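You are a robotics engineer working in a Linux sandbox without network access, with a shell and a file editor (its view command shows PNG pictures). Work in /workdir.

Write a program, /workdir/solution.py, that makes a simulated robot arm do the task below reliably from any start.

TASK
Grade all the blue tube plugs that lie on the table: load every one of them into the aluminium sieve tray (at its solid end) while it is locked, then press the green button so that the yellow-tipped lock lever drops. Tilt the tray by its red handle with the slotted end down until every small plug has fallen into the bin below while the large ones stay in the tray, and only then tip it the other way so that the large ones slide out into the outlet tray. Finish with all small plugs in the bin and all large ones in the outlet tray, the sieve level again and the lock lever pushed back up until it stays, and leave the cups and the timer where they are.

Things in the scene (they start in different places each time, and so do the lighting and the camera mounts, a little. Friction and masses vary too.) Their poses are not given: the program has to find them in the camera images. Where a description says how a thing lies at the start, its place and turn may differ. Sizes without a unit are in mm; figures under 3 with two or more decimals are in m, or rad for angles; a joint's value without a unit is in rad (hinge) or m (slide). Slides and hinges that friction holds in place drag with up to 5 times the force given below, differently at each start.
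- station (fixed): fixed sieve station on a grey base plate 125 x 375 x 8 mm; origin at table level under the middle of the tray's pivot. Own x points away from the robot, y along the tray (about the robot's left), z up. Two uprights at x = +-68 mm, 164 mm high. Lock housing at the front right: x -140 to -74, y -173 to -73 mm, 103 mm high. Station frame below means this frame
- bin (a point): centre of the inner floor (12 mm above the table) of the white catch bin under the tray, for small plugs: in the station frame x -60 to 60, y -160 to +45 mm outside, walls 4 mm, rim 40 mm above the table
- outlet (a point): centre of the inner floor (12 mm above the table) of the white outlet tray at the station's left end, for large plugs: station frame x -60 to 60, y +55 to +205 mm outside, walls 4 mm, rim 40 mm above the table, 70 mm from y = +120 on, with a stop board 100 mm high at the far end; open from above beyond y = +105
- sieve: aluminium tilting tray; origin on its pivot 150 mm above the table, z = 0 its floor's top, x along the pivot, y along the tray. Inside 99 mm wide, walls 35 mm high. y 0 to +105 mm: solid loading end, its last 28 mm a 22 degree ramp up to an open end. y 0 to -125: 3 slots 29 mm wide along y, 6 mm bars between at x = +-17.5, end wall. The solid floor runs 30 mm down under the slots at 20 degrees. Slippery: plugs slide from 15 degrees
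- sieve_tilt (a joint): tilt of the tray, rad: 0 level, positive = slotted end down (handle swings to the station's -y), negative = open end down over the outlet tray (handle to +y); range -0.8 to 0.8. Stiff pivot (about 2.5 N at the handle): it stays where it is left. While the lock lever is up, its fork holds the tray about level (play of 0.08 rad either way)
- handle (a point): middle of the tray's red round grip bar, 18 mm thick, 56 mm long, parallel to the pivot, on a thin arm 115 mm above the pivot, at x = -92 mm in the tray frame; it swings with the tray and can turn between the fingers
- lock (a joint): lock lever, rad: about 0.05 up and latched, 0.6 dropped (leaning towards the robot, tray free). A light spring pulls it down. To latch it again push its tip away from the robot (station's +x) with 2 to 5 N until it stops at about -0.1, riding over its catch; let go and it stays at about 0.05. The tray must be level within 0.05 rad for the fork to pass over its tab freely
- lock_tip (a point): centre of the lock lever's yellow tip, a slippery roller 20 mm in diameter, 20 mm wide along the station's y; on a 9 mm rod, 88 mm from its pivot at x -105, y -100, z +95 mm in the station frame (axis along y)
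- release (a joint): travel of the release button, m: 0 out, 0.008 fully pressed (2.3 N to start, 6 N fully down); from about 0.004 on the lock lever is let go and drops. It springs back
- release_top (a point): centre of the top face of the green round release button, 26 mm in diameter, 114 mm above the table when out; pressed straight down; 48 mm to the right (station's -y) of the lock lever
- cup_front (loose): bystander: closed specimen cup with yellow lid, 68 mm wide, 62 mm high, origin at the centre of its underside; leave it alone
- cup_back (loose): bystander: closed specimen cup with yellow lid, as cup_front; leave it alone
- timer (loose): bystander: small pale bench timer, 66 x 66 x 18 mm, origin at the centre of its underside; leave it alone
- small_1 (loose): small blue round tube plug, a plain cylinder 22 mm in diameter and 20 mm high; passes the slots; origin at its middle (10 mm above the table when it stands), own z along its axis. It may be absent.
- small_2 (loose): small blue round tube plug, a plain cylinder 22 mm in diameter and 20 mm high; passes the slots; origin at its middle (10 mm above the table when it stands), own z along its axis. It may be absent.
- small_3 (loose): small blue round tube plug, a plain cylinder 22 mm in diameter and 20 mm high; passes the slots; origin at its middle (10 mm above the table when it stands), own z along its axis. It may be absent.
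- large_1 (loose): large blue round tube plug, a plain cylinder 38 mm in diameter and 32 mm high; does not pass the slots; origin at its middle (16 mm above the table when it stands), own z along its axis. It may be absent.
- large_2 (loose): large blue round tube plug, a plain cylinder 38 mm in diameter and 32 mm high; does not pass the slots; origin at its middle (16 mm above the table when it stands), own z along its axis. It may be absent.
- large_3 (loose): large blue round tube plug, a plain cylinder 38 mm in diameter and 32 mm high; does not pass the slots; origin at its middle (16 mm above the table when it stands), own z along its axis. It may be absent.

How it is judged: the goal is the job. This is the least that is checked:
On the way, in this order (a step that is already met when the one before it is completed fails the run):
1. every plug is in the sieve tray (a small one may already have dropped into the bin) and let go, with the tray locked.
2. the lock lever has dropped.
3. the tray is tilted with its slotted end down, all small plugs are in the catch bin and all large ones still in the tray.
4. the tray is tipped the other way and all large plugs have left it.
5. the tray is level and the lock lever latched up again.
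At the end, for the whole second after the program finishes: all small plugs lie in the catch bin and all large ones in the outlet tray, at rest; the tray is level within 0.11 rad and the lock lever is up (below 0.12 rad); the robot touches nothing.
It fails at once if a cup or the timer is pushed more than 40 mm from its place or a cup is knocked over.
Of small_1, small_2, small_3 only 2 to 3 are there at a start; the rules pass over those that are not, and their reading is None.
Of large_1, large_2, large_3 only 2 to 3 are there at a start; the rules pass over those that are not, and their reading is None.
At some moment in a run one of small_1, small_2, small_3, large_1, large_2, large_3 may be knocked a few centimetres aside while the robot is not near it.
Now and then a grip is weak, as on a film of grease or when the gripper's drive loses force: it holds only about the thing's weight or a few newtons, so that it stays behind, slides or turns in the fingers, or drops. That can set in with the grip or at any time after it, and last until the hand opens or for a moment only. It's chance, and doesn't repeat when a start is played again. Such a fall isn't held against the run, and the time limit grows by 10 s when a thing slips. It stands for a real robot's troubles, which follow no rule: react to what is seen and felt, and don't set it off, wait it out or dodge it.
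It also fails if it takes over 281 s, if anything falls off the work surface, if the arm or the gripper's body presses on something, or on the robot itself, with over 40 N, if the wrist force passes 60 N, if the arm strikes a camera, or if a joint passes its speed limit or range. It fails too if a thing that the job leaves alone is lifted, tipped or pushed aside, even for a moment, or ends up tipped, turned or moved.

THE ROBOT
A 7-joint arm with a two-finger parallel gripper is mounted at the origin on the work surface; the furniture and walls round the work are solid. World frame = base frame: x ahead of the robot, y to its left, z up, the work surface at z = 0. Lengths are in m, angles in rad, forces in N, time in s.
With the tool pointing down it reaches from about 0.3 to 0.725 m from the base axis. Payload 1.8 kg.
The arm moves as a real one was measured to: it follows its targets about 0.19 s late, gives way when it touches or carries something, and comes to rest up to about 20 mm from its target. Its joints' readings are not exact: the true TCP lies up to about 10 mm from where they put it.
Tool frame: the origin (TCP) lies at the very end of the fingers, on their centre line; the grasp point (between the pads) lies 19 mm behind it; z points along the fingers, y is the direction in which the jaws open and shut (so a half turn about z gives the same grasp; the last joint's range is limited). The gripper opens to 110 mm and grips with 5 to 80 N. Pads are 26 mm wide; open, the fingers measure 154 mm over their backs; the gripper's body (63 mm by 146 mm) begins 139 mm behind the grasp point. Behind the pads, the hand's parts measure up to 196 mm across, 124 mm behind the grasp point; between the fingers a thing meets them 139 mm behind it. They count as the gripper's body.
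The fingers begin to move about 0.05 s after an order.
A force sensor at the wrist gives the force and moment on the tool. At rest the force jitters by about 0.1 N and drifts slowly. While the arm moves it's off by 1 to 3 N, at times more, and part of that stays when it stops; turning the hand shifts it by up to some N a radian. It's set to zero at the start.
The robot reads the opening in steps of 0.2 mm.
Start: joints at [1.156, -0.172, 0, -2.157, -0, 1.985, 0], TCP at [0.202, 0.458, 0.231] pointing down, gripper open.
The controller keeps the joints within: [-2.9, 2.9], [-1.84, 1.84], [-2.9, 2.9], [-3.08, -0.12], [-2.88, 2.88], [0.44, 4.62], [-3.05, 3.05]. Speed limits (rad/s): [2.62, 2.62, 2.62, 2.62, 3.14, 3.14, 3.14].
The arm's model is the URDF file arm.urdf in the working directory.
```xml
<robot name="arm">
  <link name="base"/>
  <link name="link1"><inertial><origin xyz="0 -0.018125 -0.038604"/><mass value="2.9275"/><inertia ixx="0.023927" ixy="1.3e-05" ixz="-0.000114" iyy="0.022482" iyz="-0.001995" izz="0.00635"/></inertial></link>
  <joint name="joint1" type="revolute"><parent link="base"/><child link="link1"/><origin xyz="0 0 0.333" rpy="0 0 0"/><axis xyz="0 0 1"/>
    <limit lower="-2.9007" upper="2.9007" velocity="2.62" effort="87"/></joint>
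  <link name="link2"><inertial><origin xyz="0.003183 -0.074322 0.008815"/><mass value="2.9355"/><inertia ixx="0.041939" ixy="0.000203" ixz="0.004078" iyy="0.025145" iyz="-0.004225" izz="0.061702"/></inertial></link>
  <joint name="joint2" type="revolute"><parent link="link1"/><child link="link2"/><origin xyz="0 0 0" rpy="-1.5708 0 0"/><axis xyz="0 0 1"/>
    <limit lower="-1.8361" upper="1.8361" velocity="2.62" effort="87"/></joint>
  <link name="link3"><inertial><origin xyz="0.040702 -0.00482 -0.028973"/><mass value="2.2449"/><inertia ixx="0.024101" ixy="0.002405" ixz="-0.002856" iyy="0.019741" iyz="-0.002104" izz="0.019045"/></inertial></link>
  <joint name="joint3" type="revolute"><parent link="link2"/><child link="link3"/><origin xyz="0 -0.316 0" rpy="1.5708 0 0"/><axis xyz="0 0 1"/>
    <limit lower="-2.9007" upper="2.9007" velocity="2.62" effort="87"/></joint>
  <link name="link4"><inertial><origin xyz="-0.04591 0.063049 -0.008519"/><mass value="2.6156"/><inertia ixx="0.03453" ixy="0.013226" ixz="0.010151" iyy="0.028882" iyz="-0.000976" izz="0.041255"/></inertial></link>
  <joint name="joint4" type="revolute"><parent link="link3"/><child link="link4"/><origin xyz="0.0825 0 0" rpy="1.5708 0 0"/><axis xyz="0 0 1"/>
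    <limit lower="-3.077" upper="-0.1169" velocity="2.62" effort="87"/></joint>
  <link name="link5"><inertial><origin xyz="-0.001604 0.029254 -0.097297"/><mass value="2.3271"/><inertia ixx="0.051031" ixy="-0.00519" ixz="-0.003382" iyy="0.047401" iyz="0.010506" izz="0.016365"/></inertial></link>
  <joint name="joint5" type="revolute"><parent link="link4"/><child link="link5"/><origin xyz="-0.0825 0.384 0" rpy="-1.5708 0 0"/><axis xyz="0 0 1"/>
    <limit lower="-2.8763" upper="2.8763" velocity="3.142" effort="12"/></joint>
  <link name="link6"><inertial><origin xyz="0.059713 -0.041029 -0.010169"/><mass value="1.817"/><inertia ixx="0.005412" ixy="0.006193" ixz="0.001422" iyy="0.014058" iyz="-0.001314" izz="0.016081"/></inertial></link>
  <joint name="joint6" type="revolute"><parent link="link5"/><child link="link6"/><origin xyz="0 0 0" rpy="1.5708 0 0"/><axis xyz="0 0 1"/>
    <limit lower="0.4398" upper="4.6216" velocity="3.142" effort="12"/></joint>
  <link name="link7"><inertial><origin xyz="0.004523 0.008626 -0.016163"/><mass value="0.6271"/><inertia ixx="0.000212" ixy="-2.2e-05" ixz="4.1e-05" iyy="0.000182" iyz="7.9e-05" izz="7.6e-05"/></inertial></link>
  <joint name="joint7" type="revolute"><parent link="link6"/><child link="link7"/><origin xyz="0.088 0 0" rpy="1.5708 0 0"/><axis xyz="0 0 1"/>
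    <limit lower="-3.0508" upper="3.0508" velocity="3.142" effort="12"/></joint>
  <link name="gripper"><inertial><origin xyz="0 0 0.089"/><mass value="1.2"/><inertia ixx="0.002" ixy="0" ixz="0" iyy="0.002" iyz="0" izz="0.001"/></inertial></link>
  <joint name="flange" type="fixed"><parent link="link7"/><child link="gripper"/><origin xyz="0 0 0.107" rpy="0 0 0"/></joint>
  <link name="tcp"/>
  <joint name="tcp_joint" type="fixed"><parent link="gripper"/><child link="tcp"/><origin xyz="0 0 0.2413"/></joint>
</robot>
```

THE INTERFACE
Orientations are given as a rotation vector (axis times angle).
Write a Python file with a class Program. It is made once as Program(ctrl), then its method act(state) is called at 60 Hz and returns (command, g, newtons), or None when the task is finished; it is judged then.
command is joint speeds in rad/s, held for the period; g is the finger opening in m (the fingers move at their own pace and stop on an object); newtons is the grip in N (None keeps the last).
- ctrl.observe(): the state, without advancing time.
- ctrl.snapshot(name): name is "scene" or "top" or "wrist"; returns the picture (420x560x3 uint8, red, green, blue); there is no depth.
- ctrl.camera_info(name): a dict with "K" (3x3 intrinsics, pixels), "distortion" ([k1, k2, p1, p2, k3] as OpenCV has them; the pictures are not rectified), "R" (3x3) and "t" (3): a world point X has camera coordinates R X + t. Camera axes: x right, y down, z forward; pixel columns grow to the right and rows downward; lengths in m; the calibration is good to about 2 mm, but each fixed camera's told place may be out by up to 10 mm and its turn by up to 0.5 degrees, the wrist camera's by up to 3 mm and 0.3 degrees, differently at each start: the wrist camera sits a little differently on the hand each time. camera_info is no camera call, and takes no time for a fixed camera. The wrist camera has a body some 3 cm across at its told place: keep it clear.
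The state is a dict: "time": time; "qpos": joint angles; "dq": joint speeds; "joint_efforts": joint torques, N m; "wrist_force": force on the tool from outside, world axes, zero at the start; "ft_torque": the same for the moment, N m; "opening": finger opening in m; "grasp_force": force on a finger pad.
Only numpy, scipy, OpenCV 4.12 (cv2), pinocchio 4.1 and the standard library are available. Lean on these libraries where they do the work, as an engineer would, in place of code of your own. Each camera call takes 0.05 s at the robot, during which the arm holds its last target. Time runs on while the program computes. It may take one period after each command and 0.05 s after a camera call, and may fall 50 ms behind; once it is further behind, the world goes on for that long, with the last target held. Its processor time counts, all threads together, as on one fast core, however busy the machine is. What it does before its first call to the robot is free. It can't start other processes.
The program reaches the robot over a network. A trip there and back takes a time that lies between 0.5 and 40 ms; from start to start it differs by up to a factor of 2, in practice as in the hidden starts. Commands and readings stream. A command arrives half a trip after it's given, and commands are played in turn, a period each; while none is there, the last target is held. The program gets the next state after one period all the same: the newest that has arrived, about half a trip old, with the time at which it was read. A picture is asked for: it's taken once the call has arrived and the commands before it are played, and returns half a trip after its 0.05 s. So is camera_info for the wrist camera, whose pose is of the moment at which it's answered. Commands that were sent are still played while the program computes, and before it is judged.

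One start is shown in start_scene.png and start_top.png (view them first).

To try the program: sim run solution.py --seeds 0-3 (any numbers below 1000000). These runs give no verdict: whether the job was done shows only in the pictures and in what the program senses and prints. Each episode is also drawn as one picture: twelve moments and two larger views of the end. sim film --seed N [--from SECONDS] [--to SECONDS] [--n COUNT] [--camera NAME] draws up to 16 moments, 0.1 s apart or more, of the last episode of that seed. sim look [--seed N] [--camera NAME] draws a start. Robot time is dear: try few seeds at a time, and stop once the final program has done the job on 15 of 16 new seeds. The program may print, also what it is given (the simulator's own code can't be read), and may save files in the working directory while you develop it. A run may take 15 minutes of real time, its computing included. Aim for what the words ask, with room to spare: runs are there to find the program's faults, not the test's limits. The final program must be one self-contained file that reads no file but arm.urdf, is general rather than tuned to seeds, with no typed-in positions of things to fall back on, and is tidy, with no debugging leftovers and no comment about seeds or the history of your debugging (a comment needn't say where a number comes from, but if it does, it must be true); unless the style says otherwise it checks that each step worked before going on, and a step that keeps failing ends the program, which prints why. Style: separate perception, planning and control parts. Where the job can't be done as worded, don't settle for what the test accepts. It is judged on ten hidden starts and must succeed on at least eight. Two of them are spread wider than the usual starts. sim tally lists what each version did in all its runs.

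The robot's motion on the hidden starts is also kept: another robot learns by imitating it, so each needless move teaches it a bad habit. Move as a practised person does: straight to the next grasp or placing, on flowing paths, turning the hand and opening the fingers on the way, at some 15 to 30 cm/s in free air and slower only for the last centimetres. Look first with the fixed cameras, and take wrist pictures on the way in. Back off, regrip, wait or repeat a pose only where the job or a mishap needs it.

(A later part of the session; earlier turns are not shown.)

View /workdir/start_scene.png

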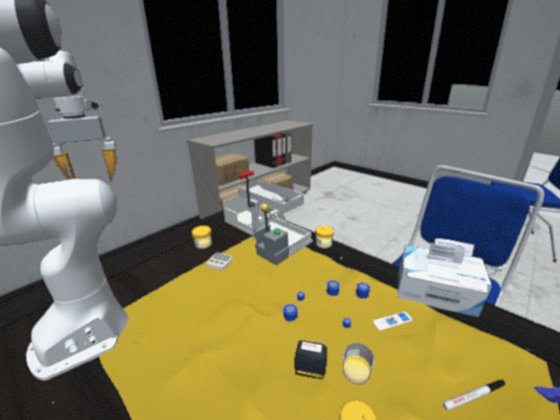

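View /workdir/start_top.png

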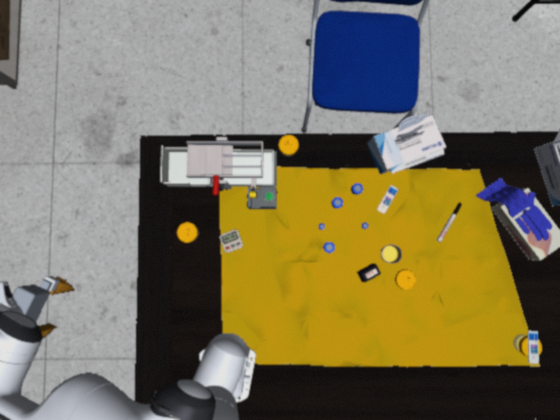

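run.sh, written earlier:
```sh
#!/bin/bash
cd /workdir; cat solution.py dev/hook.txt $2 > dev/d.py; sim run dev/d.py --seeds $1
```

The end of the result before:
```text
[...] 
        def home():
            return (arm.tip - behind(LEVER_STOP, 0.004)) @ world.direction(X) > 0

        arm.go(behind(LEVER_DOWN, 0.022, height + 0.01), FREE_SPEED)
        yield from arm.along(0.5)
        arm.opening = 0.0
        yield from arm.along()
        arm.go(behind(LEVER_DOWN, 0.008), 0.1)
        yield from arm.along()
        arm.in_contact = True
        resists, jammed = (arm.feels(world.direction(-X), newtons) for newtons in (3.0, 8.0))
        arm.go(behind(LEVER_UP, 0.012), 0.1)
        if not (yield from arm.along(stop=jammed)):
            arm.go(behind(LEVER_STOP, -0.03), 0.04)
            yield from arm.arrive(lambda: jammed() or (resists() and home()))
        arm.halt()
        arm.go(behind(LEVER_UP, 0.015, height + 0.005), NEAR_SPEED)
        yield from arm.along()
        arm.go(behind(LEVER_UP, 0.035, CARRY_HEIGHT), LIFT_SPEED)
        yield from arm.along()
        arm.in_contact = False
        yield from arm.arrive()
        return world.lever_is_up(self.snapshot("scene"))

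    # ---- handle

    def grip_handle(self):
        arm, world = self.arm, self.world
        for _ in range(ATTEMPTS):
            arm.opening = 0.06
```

```bash
cd /workdir && sed -n 1401,1600p solution.py; cat dev/hook.txt dev/run.sh; ls dev
```

View /workdir/pics/a.png

```text
            if arm.goal[2] < HANDLE_CLEAR - 0.01:
                arm.go(np.r_[arm.goal[:2], HANDLE_CLEAR], LIFT_SPEED)
                yield from arm.along()
                world.expect_tilt(world.tilt, 0.2)
                world.see_handle((yield from self.picture("scene")))
                world.see_handle((yield from self.picture()))
            arm.go(np.r_[handle_grip(world, world.tilt)[:2], HANDLE_CLEAR], FREE_SPEED, world.yaw)
            yield from arm.along()
            arm.go(handle_grip(world, world.tilt), NEAR_SPEED)
            if (yield from arm.until(arm.leg.end - 0.1, arm.feels(Z, 9.0))):
                arm.recoil()
                continue
            arm.in_contact = True
            yield from self.close_fingers(30.0)
            if self.holds_handle():
                return
            arm.in_contact = False
        raise Failure("the handle cannot be gripped")

    def holds_handle(self):
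        return 0.007 < self.arm.state["opening"] < 0.026

    def felt_tilt(self):
        return np.arcsin(np.clip(-self.world.to_station(self.arm.tip)[1] / HANDLE[2], -1, 1))

    def release_handle(self):
        arm = self.arm
        arm.hauling = False
        yield from arm.wait(0.15)
        arm.opening = 0.06
        yield from arm.wait(0.15)
        arm.in_contact = False
        self.world.expect_tilt(self.felt_tilt(), 0.1)

    def swing(self, tilt, carry_on=False):
        """Tilt the tray by its handle. With `carry_on` it returns in time to blend into the next swing."""
        arm, world = self.arm, self.world
        for _ in range(ATTEMPTS):
            start, origin = world.tilt, handle_grip(world, world.tilt)
            way = np.sign(tilt - self.felt_tilt())
            arm.hauling = True
            arm.trace(lambda s, a=start, o=origin: handle_grip(world, a + s * (tilt - a)) - o,
                      abs(tilt - start) / TILT_SPEED)

            def slipped():
                return not self.holds_handle()

            def within(tolerance):
                return way * (tilt - self.felt_tilt()) < tolerance

            yield from arm.until(arm.leg.handover - 0.05 if carry_on else arm.leg.end - 0.1, slipped)
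            if not carry_on:
                yield from arm.wait(1.0, lambda: slipped() or within(0.05 if tilt else 0.02))
                arm.hauling = False
            if not slipped() and (carry_on or within(0.08)):
                world.expect_tilt(tilt, 0.02)
                return
            self.say("the handle does not follow the hand: gripping it again")
            arm.recoil()
            yield from self.release_handle()
            yield from self.grip_handle()
        raise Failure("the sieve cannot be tilted")

    # ---- grading

    def look_into_tray(self):
        """A wrist picture taken while holding the handle, and the plan of the plugs in the tray."""
        yield from self.arm.before_picture()
        tilt = self.felt_tilt()
        view = self.snapshot("wrist")
        return view, self.world.tray_plan(view, tilt)

    def let_go_of_level_tray(self):
        arm = self.arm
        yield from self.swing(0.0)
        self.world.see(self.snapshot("wrist"), holding=True)
        yield from self.release_handle()
        arm.go(np.r_[arm.goal[:2], HANDLE_CLEAR + 0.01], LIFT_SPEED)
        yield from arm.along()

    def gather_spilt_plugs(self):
        self.say("a plug has jumped out: putting it back into the sieve")
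        yield from self.let_go_of_level_tray()
        yield from self.load_known_plugs()
        yield from self.grip_handle()

    def poke(self, x, y):
        """Push a wedged small plug down through its slot with the shut fingers."""
        arm, world = self.arm, self.world
        self.say("a small plug is still in the tray: poking it through")
        yield from self.let_go_of_level_tray()
        spot = world.from_station(PIVOT + (np.clip(x, -0.033, 0.033), max(y, -0.108), 0.0))
        arm.go(np.r_[spot[:2], arm.goal[2]], FREE_SPEED)
        yield from arm.along()
        arm.opening = 0.0
        arm.go(spot + 0.055 * Z, LIFT_SPEED)
        yield from arm.along()
        arm.go(spot + 0.001 * Z, TOUCH_SPEED)
        if (yield from arm.arrive(arm.feels(Z, 9.0))):
            arm.recoil()
        arm.go(np.r_[arm.goal[:2], CARRY_HEIGHT], LIFT_SPEED)
        yield from arm.along()
        yield from self.grip_handle()

    def sieve_small_plugs(self):
        """Ends with the tray on its way back towards level."""
        arm, world = self.arm, self.world
        for _ in range(ATTEMPTS + 2):
            yield from self.swing(SIEVE_TILT)
            yield from arm.wait(0.5)
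            yield from self.look("top")
            view, steep = yield from self.look_into_tray()
            world.see(view, holding=True)
            yield from self.swing(0.0, carry_on=True)
            _, shallow = yield from self.look_into_tray()
            wedged = find_small(steep & shallow)  # what lies in the bin shifts between the plans
            if world.plugs:
                yield from self.gather_spilt_plugs()
            elif wedged:
                yield from self.poke(*wedged)
            else:
                self.say("the small plugs have gone through")
                return
        raise Failure("a small plug will not go into the bin")

    def pour_large_plugs(self):
        """Ends with the tray level."""
        arm, world = self.arm, self.world
        for _ in range(ATTEMPTS):
            yield from self.swing(POUR_TILT)
            for _ in range(5):
                yield from arm.wait(0.15)
                view, plan = yield from self.look_into_tray()
                if not count_large(plan):
                    break
            in_outlet = count_large(world.outlet_plan(view))
            yield from self.swing(0.0)
            view = self.snapshot("wrist")
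            world.see(view, holding=True)
            if world.plugs:
                yield from self.gather_spilt_plugs()
            elif count_large(world.tray_plan(view, 0.0)):
                self.say("a large plug is still in the tray")
                yield from self.swing(SIEVE_TILT)
            else:
                self.say(f"the tray is empty; {in_outlet} plugs are in view in the outlet tray")
                return
        raise Failure("a large plug will not go into the outlet tray")


class Program:
    def __init__(self, ctrl):
        self.job = Job(ctrl)
        self.steps = self.job.run()

    def act(self, state):
        self.job.arm.sense(state)
        try:
            next(self.steps)
        except StopIteration:
            return None
        except Failure as reason:
            self.job.say(f"giving up: {reason}")
            return None
        return self.job.arm.command()

# ---- dev hooks
import pickle as _pk, os as _os, time as _tm
_L=dict(log=[],pics=[],say=[])
_snap=Job.snapshot
def _s(self,name):
    v=_snap(self,name);w=self.world
    _L['pics'].append(dict(t=self.arm.state['time'],name=name,image=v.image,info=self.infos[name],q=v.q,speed=v.speed,opening=v.opening,x=w.x.copy(),P=w.P.copy(),plugs=[(p.size.name,p.axis,p.slot) for p in w.plugs],felt=self.felt_tilt()));return v
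Job.snapshot=_s
_say=Job.say
def _y(self,t): _L['say'].append((self.arm.state['time'],t));_say(self,t)
Job.say=_y
_act=Program.act
def _dump(j):
    _L['mounts']={k:v.homogeneous for k,v in j.world.mounts.items()};_L['x']=j.world.x
    _pk.dump(_L,open('/workdir/data/r_%d.pkl'%_os.getpid(),'wb'))
def _a(self,st):
    t0=_tm.process_time();r=_act(self,st);a=self.job.arm
    if not _L['log']: print('pid',_os.getpid())
    _L['log'].append(dict(st=st,tip=a.tip,ref=a.pose_at(st['time']-(a.epoch or 0)-a.DELAY),cmd=r,push=a.push,cpu=_tm.process_time()-t0,stn=self.job.world.to_station(a.tip)))
    if r is None or np.linalg.norm(st['wrist_force'])>30 and not _L.get('hit'):
        _L['hit']=r is not None;_dump(self.job)
    return r
Program.act=_a
#!/bin/bash
cd /workdir; cat solution.py dev/hook.txt $2 > dev/d.py; sim run dev/d.py --seeds $1
a1.py
a2.py
a3.py
a4.py
a5.py
d.py
drops.py
ed.py
ends.py
fall.py
g.py
hook.txt
ident.py
lib.py
offline.py
offline2.py
probe.py
run.sh
show.py
surv.py
surv2.py
tr.py
tray.py
v.py
zoom.py
```

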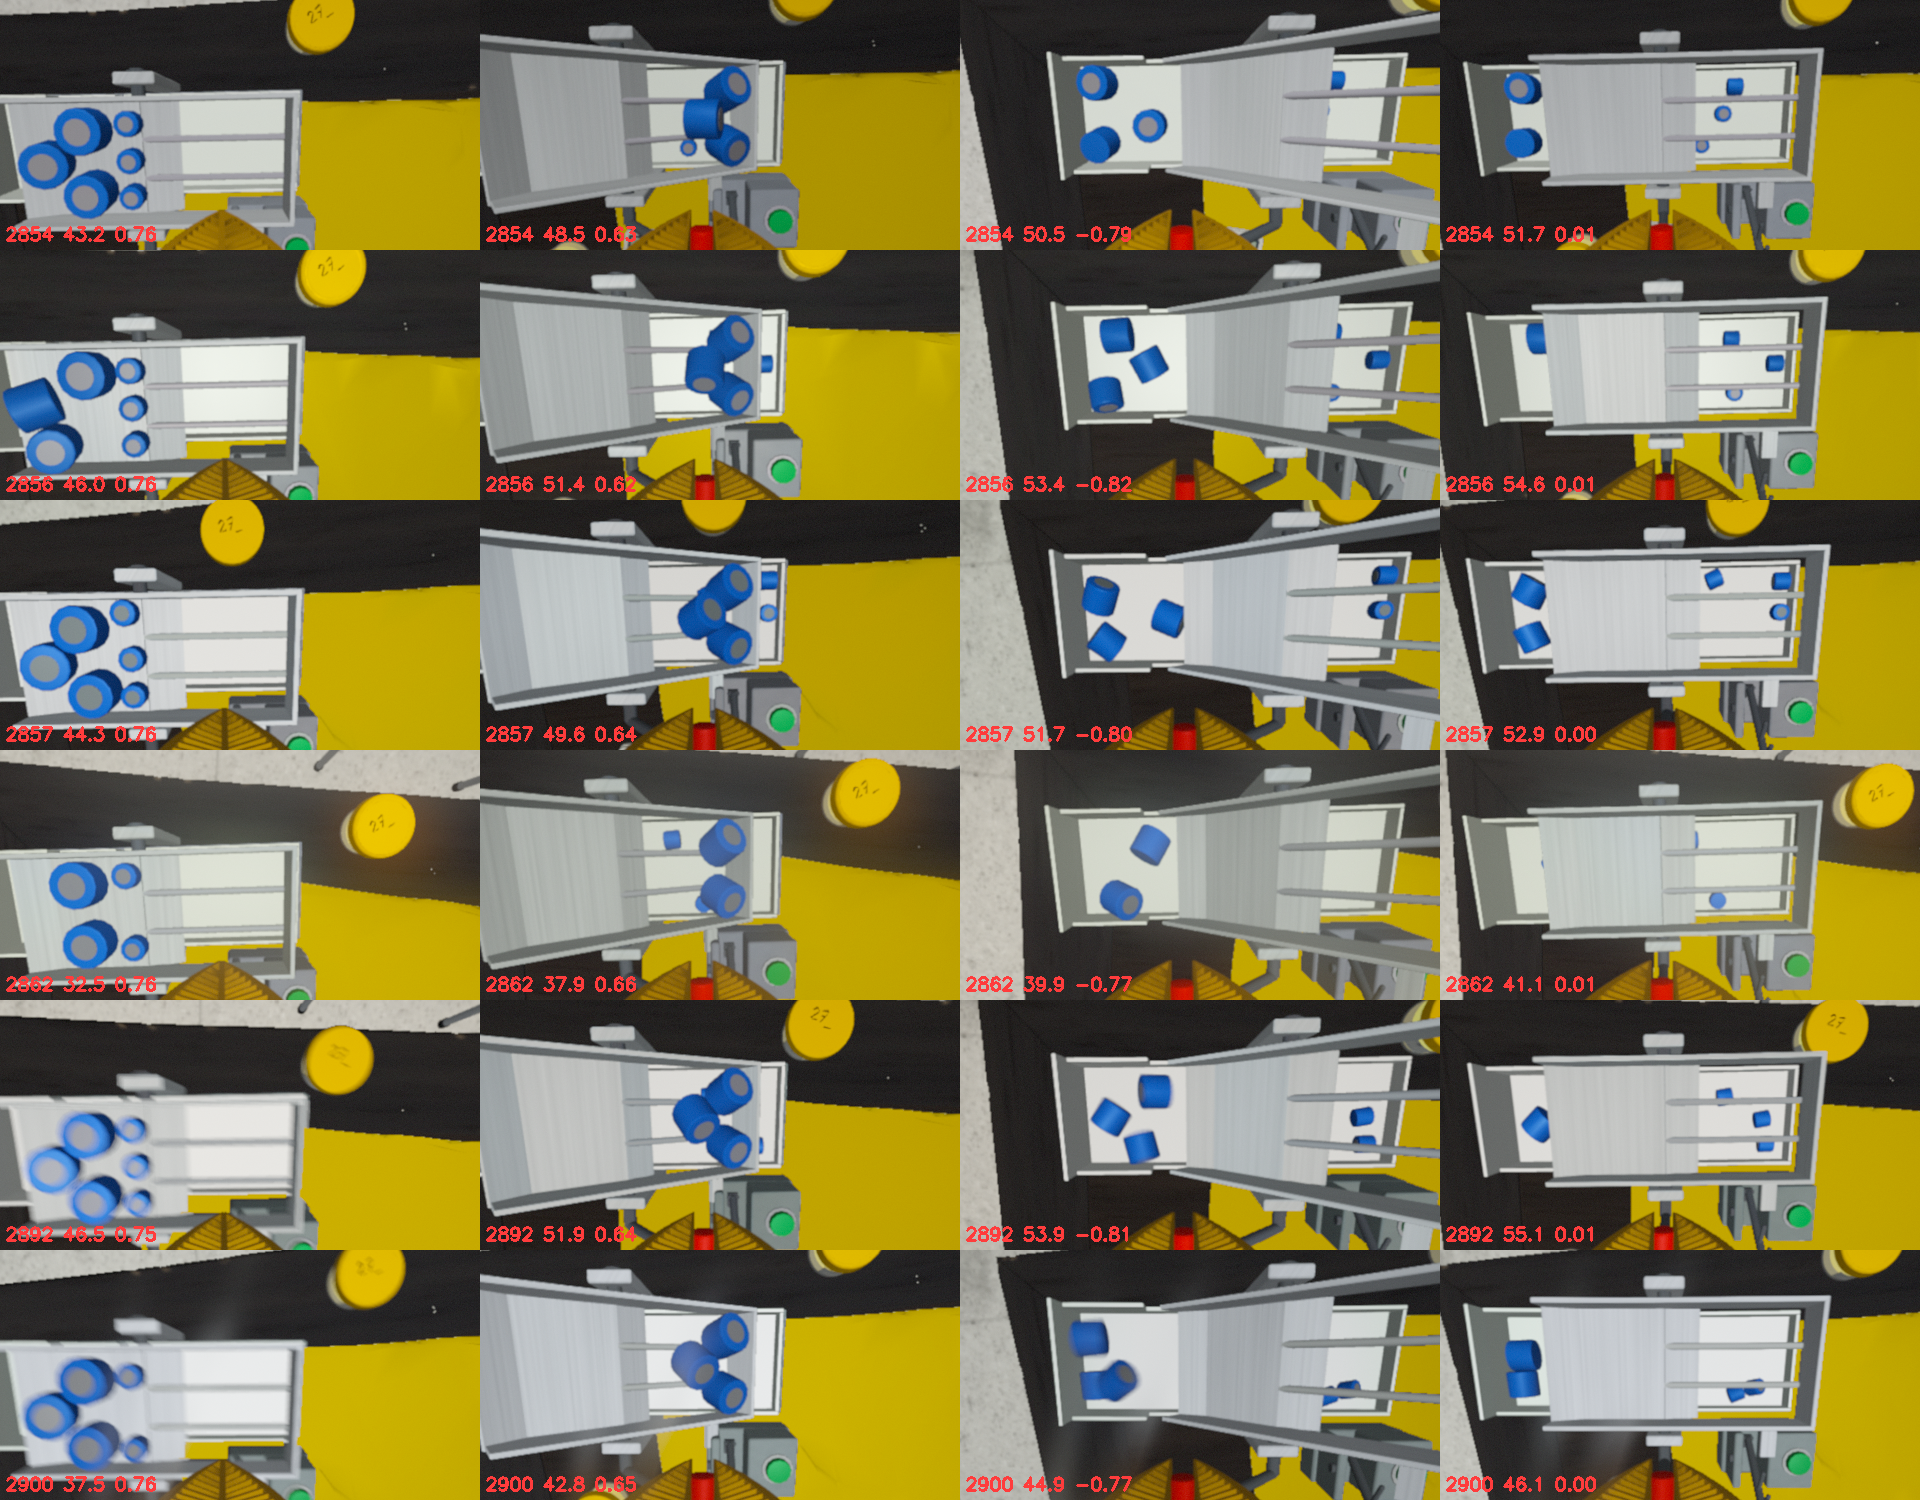

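```bash
cd /workdir && cat > dev/fA.txt <<'EOF'

# forced faults A: small dropped over slots, large dropped early in carry, handle let go in swing, fake wedge, fake latch failure
_F=Counter()
_carry=Job.carry
def _c(self,spot,lost):
    _F['carry']+=1;n=_F['carry'];arm=self.arm
    g=_carry(self,spot,lost)
    while True:
        p=self.world.to_station(arm.tip)
        if n==1 and p[1]>-0.11: arm.opening=0.05; self.holds=lambda plug:False
        if n==4 and p[2]>0.17: arm.opening=0.07; self.holds=lambda plug:False
        try: next(g)
        except StopIteration as e:
            self.__dict__.pop('holds',None); return e.value
        yield
Job.carry=_c
_swing=Job.swing
def _sw(self,tilt,carry_on=False):
    _F['swing']+=1;n=_F['swing'];g=_swing(self,tilt,carry_on)
    while True:
        if n==1 and not _F['let'] and self.felt_tilt()>0.15: _F['let']=1;self.arm.opening=0.04
        try: next(g)
        except StopIteration as e: return e.value
        yield
Job.swing=_sw
_fs=find_small
def find_small(plan):
    _F['fs']+=1
    return (0.0,-0.06) if _F['fs']==1 else _fs(plan)
_latch=Job.latch
def _lt(self):
    _F['latch']+=1
    r=yield from _latch(self)
    return r and _F['latch']>1
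Job.latch=_lt
EOF
cat > dev/fB.txt <<'EOF'

# forced faults B: one small plug ignored until unlocked, large dropped near the gate, handle let go in the pour
_F=Counter()
_carry=Job.carry
def _c(self,spot,lost):
    _F['carry']+=1;n=_F['carry'];arm=self.arm
    g=_carry(self,spot,lost)
    while True:
        p=self.world.to_station(arm.tip)
        if n==3 and p[1]>-0.23: arm.opening=0.07; self.holds=lambda plug:False
        try: next(g)
        except StopIteration as e:
            self.__dict__.pop('holds',None); return e.value
        yield
Job.carry=_c
_see=World.see
def _se(self,view,holding=False):
    _see(self,view,holding)
    if _F['hide'] is 0:
        _F['hide']=self.position([p for p in self.plugs if p.size is SMALL][0])
    if not _F['unl']: self.plugs=[p for p in self.plugs if p.size is LARGE or np.linalg.norm(self.position(p)-_F['hide'])>0.02]
World.see=_se
_un=Job.unlock
def _u(self):
    yield from _un(self); _F['unl']=1
Job.unlock=_u
_swing=Job.swing
def _sw(self,tilt,carry_on=False):
    g=_swing(self,tilt,carry_on)
    while True:
        if tilt<0 and not _F['let'] and self.felt_tilt()<-0.3: _F['let']=1;self.arm.opening=0.04
        try: next(g)
        except StopIteration as e: return e.value
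        yield
Job.swing=_sw
EOF
dev/run.sh 12 dev/fA.txt; dev/run.sh 25 dev/fB.txt
```

```text
seed 12: ran (89.23 s, 0.2 s of it while the program computed)
  peaks (forces smoothed over 0.04 s; joint_speed as a share of its limit): {'wrist_N': 18.47, 'joint_speed': 0.44}
  printed:
       0.2 s  found 3 small and 3 large plugs
    pid 3073
       7.0 s  the small plug slipped out of the fingers
      14.1 s  loaded a small plug
      17.9 s  the small plug slipped out of the fingers
      21.5 s  the small plug slipped out of the fingers
      27.3 s  loaded a small plug
      33.7 s  loaded a large plug
      41.0 s  loaded a large plug
      43.1 s  the small plug is no longer where it was
      48.8 s  loaded a large plug
      49.9 s  a plug is unaccounted for: looking round the station
      56.7 s  the lock lever has dropped
      59.1 s  the handle does not follow the hand: gripping it again
      62.9 s  a plug has jumped out: putting it back into the sieve
      70.3 s  loaded a small plug
      74.8 s  the small plugs have gone through
      77.3 s  the tray is empty; 3 plugs are in view in the outlet tray
      87.7 s  the sieve is locked, 0.008 rad off level
      87.8 s  done
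seed 12 drawn, picture: /workdir/pics/film_56_12.png
1 run
seed 25: ran (74.81 s, 0.33 s of it while the program computed)
  peaks (forces smoothed over 0.04 s; joint_speed as a share of its limit): {'wrist_N': 14.51, 'joint_speed': 0.47}
  printed:
    /workdir/dev/d.py:1608: SyntaxWarning: "is" with 'int' literal. Did you mean "=="?
      if _F['hide'] is 0:
       0.2 s  found 2 small and 3 large plugs
    pid 3102
       8.5 s  loaded a small plug
      15.3 s  loaded a small plug
      19.9 s  the large plug slipped out of the fingers
      26.0 s  loaded a large plug
      32.9 s  loaded a large plug
      39.8 s  loaded a large plug
      42.8 s  the lock lever has dropped
      46.9 s  a plug has jumped out: putting it back into the sieve
      53.8 s  loaded a small plug
      59.9 s  loaded a small plug
      64.4 s  the small plugs have gone through
      65.1 s  the handle does not follow the hand: gripping it again
      69.1 s  the tray is empty; 2 plugs are in view in the outlet tray
      73.1 s  the sieve is locked, -0.003 rad off level
      73.2 s  done
seed 25 drawn, picture: /workdir/pics/film_57_25.png
1 run
```

View /workdir/pics/film_56_12.png

View /workdir/pics/film_57_25.png

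```bash
cd /workdir && cat dev/show.py dev/ends.py dev/lib.py dev/tr.py
```

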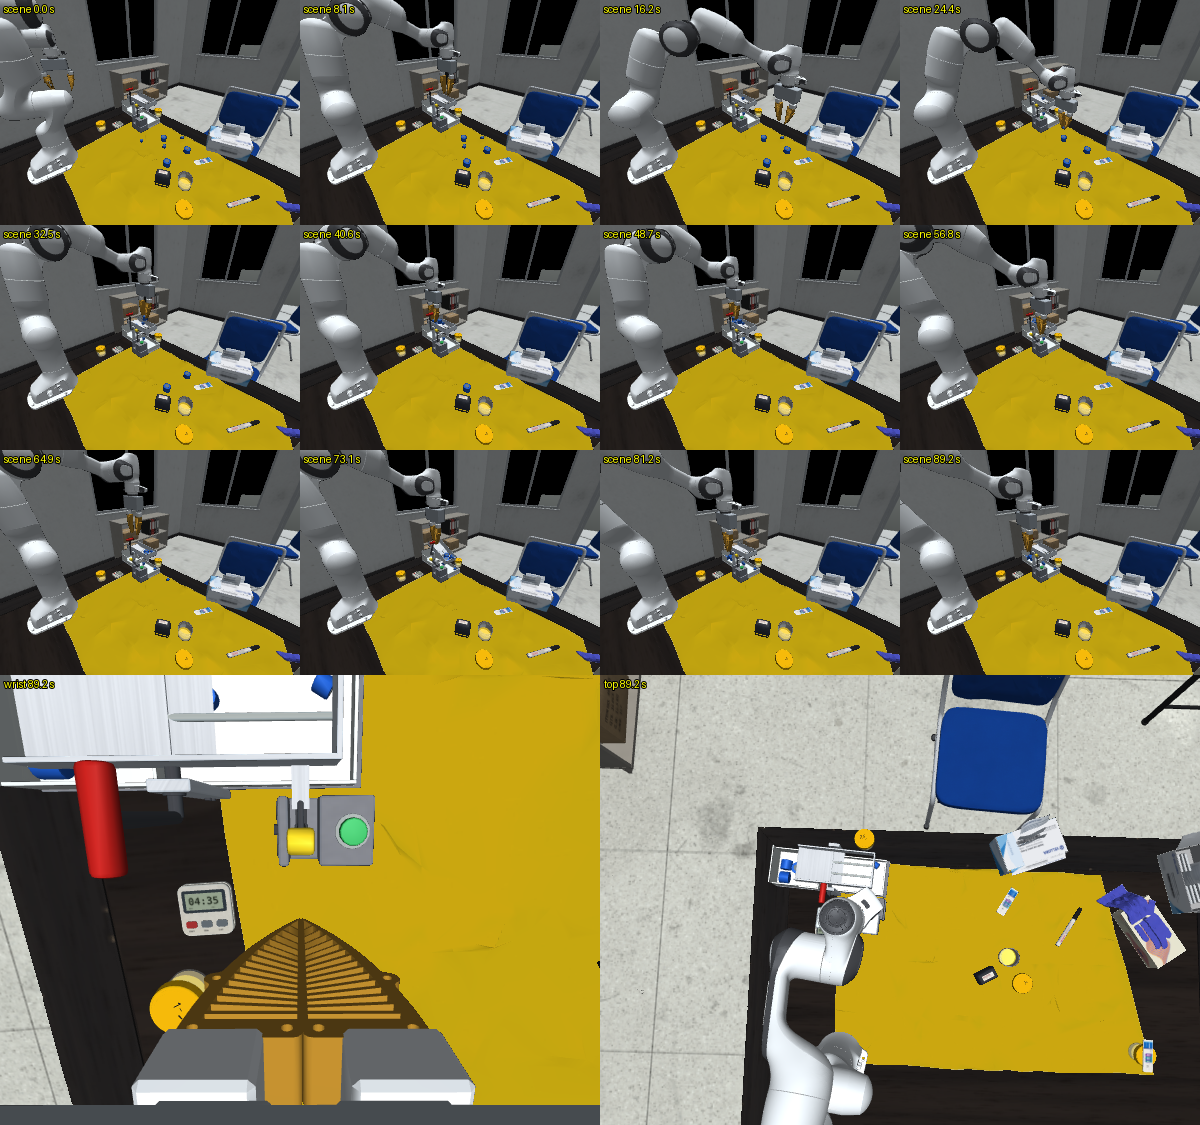

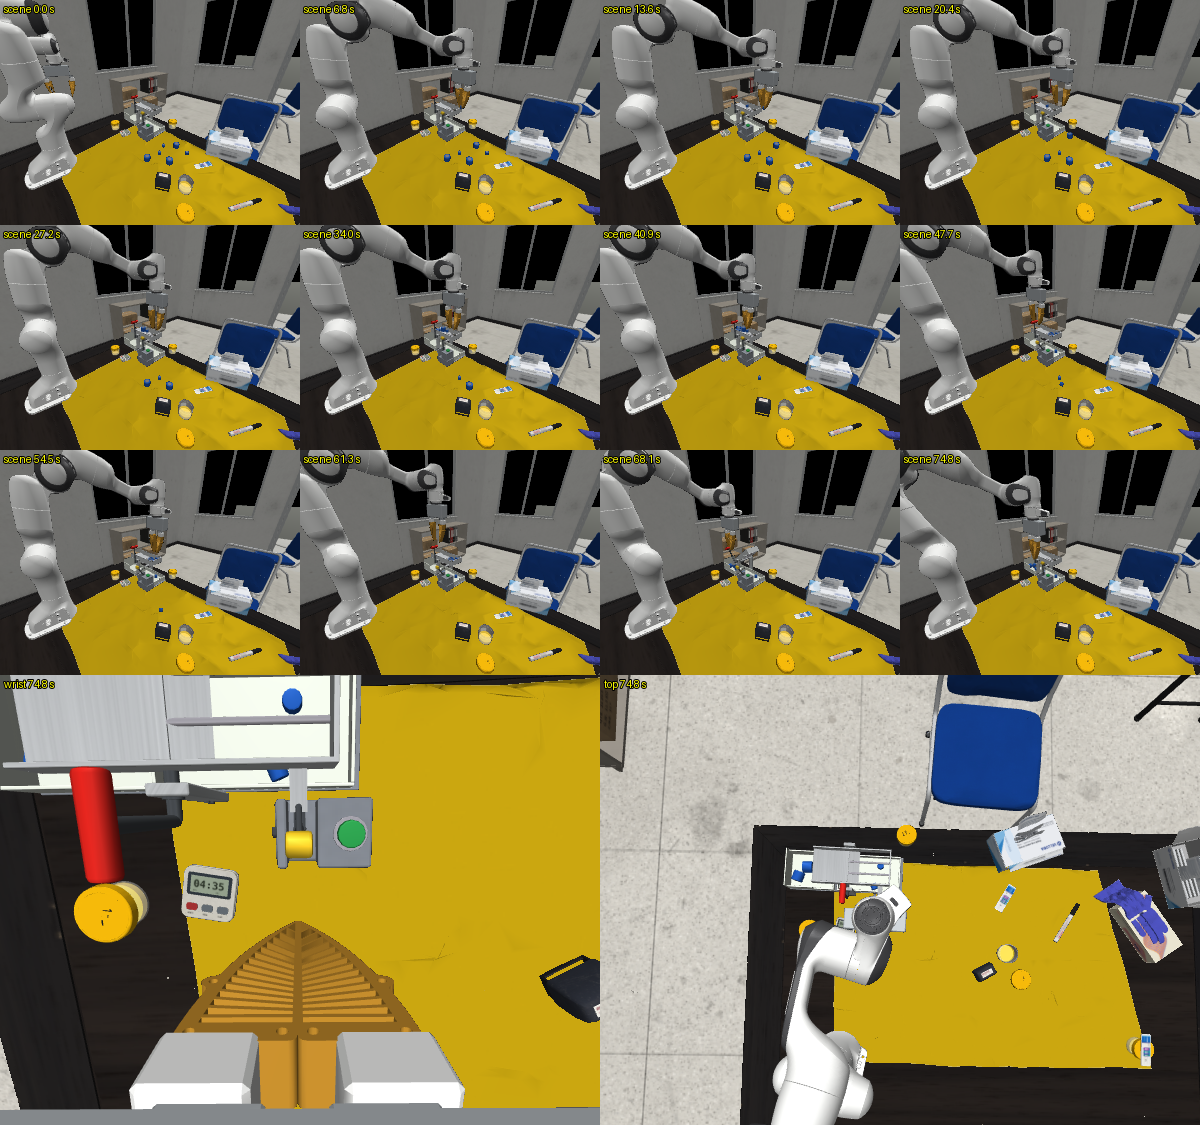

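```text
from lib import *
L=load(sys.argv[1]);a,b=map(float,sys.argv[2:4]);ims=[]
for p in L['pics']:
    if a<=p['t']<=b:
        w,v=world(L,p);im=p['image'].copy()
        pl=lambda pts,c:cv2.polylines(im,[np.round(v.outline(pts)*16).astype(np.int32)],True,c,1,cv2.LINE_AA,4)
        if len(sys.argv)<5:
          for q in w.plugs: pl(cylinder(w.position(q,resting_height(q.size,q.axis)),q.axis,q.size.radius,q.size.height),(255,0,255))
          for c in('red','green'):pl(w.from_station(w._landmark(c)),(0,255,255))
          pl(w.from_tray([[x,y,.035] for x in(-.0495,.0495) for y in(-.125,.105)],w.tilt),(255,0,0))
        cv2.putText(im,'%.1f'%p['t'],(5,20),0,.7,(255,80,80),2);ims.append(im)
sheet(ims,3,'pics/a.png');print(len(ims))
from lib import *
ims=[]
for pid in sys.argv[1:]:
    L=load(pid);W=[p for p in L['pics'] if p['name']=='wrist']
    ts=[t for t,s in L['say'] if 'lever has dropped' in s] or [1e9]
    pre=[p for p in W if p['t']<ts[0]][-1];post=[p for p in W if p['t']>ts[0]]
    sel=[pre]+([([p for p in post if p['felt']>.42] or post)[-1],([p for p in post if p['felt']<-.6] or post)[-1],post[-2]] if len(post)>1 else [pre]*3)
    for p in sel:
        im=p['image'][20:270,60:540].copy();cv2.putText(im,'%s %.1f %.2f'%(pid,p['t'],p['felt']),(5,240),0,.6,(255,60,60),2);ims.append(im)
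    lg=L['log'];print(pid,'max cpu %.3f'%max(l['cpu'] for l in lg[1:]),'max err',np.max([abs(l['tip']-l['ref'][:3]) for l in lg if l['st']['time']<ts[0]-2.5],0)*1e3,'dq',L['x'][:7]*1e3,'mount',L['x'][7:13]*1e3)
sheet(ims,4,'pics/a.png')
import sys;sys.path.insert(0,'.')
from solution import *
import pickle,glob
np.set_printoptions(precision=1,suppress=True,linewidth=170)
def load(pid): return pickle.load(open('data/r_%s.pkl'%pid,'rb'))
KIN=Kinematics()
def world(L,p,final=False):
    w=World(KIN,{k:p['info'] for k in('top','scene','wrist')},np.zeros(7));w.mounts={k:pin.SE3(v) for k,v in L['mounts'].items()}
    w.x=p['x'].copy();w.P=p['P'].copy();w.x[29]=0
    w.plugs=[Plug(SMALL if n=='small' else LARGE,a,s) for n,a,s in p['plugs']]
    return w,w.aim(View(p['name'],p['image'],p['info'],p['q'],p['speed'],p['opening']))
def sheet(ims,n,fn):
    ims=ims+[ims[0]*0]*(-len(ims)%n);cv2.imwrite(fn,np.vstack([np.hstack(ims[i:i+n]) for i in range(0,len(ims),n)])[:,:,::-1])
from lib import *
L=load(sys.argv[1]);a,b=map(float,sys.argv[2:4]);n=int(sys.argv[4])
for l in L['log'][::n]:
    s=l['st']
    if a<=s['time']<=b:print('%.2f'%s['time'],'stn',l['stn']*1e3,'err',(l['tip']-l['ref'][:3])*1e3,'yaw %.2f'%l['ref'][3],'F',s['wrist_force'],'op %.1f gf %.0f'%(s['opening']*1e3,s['grasp_force']),l['push'])
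```

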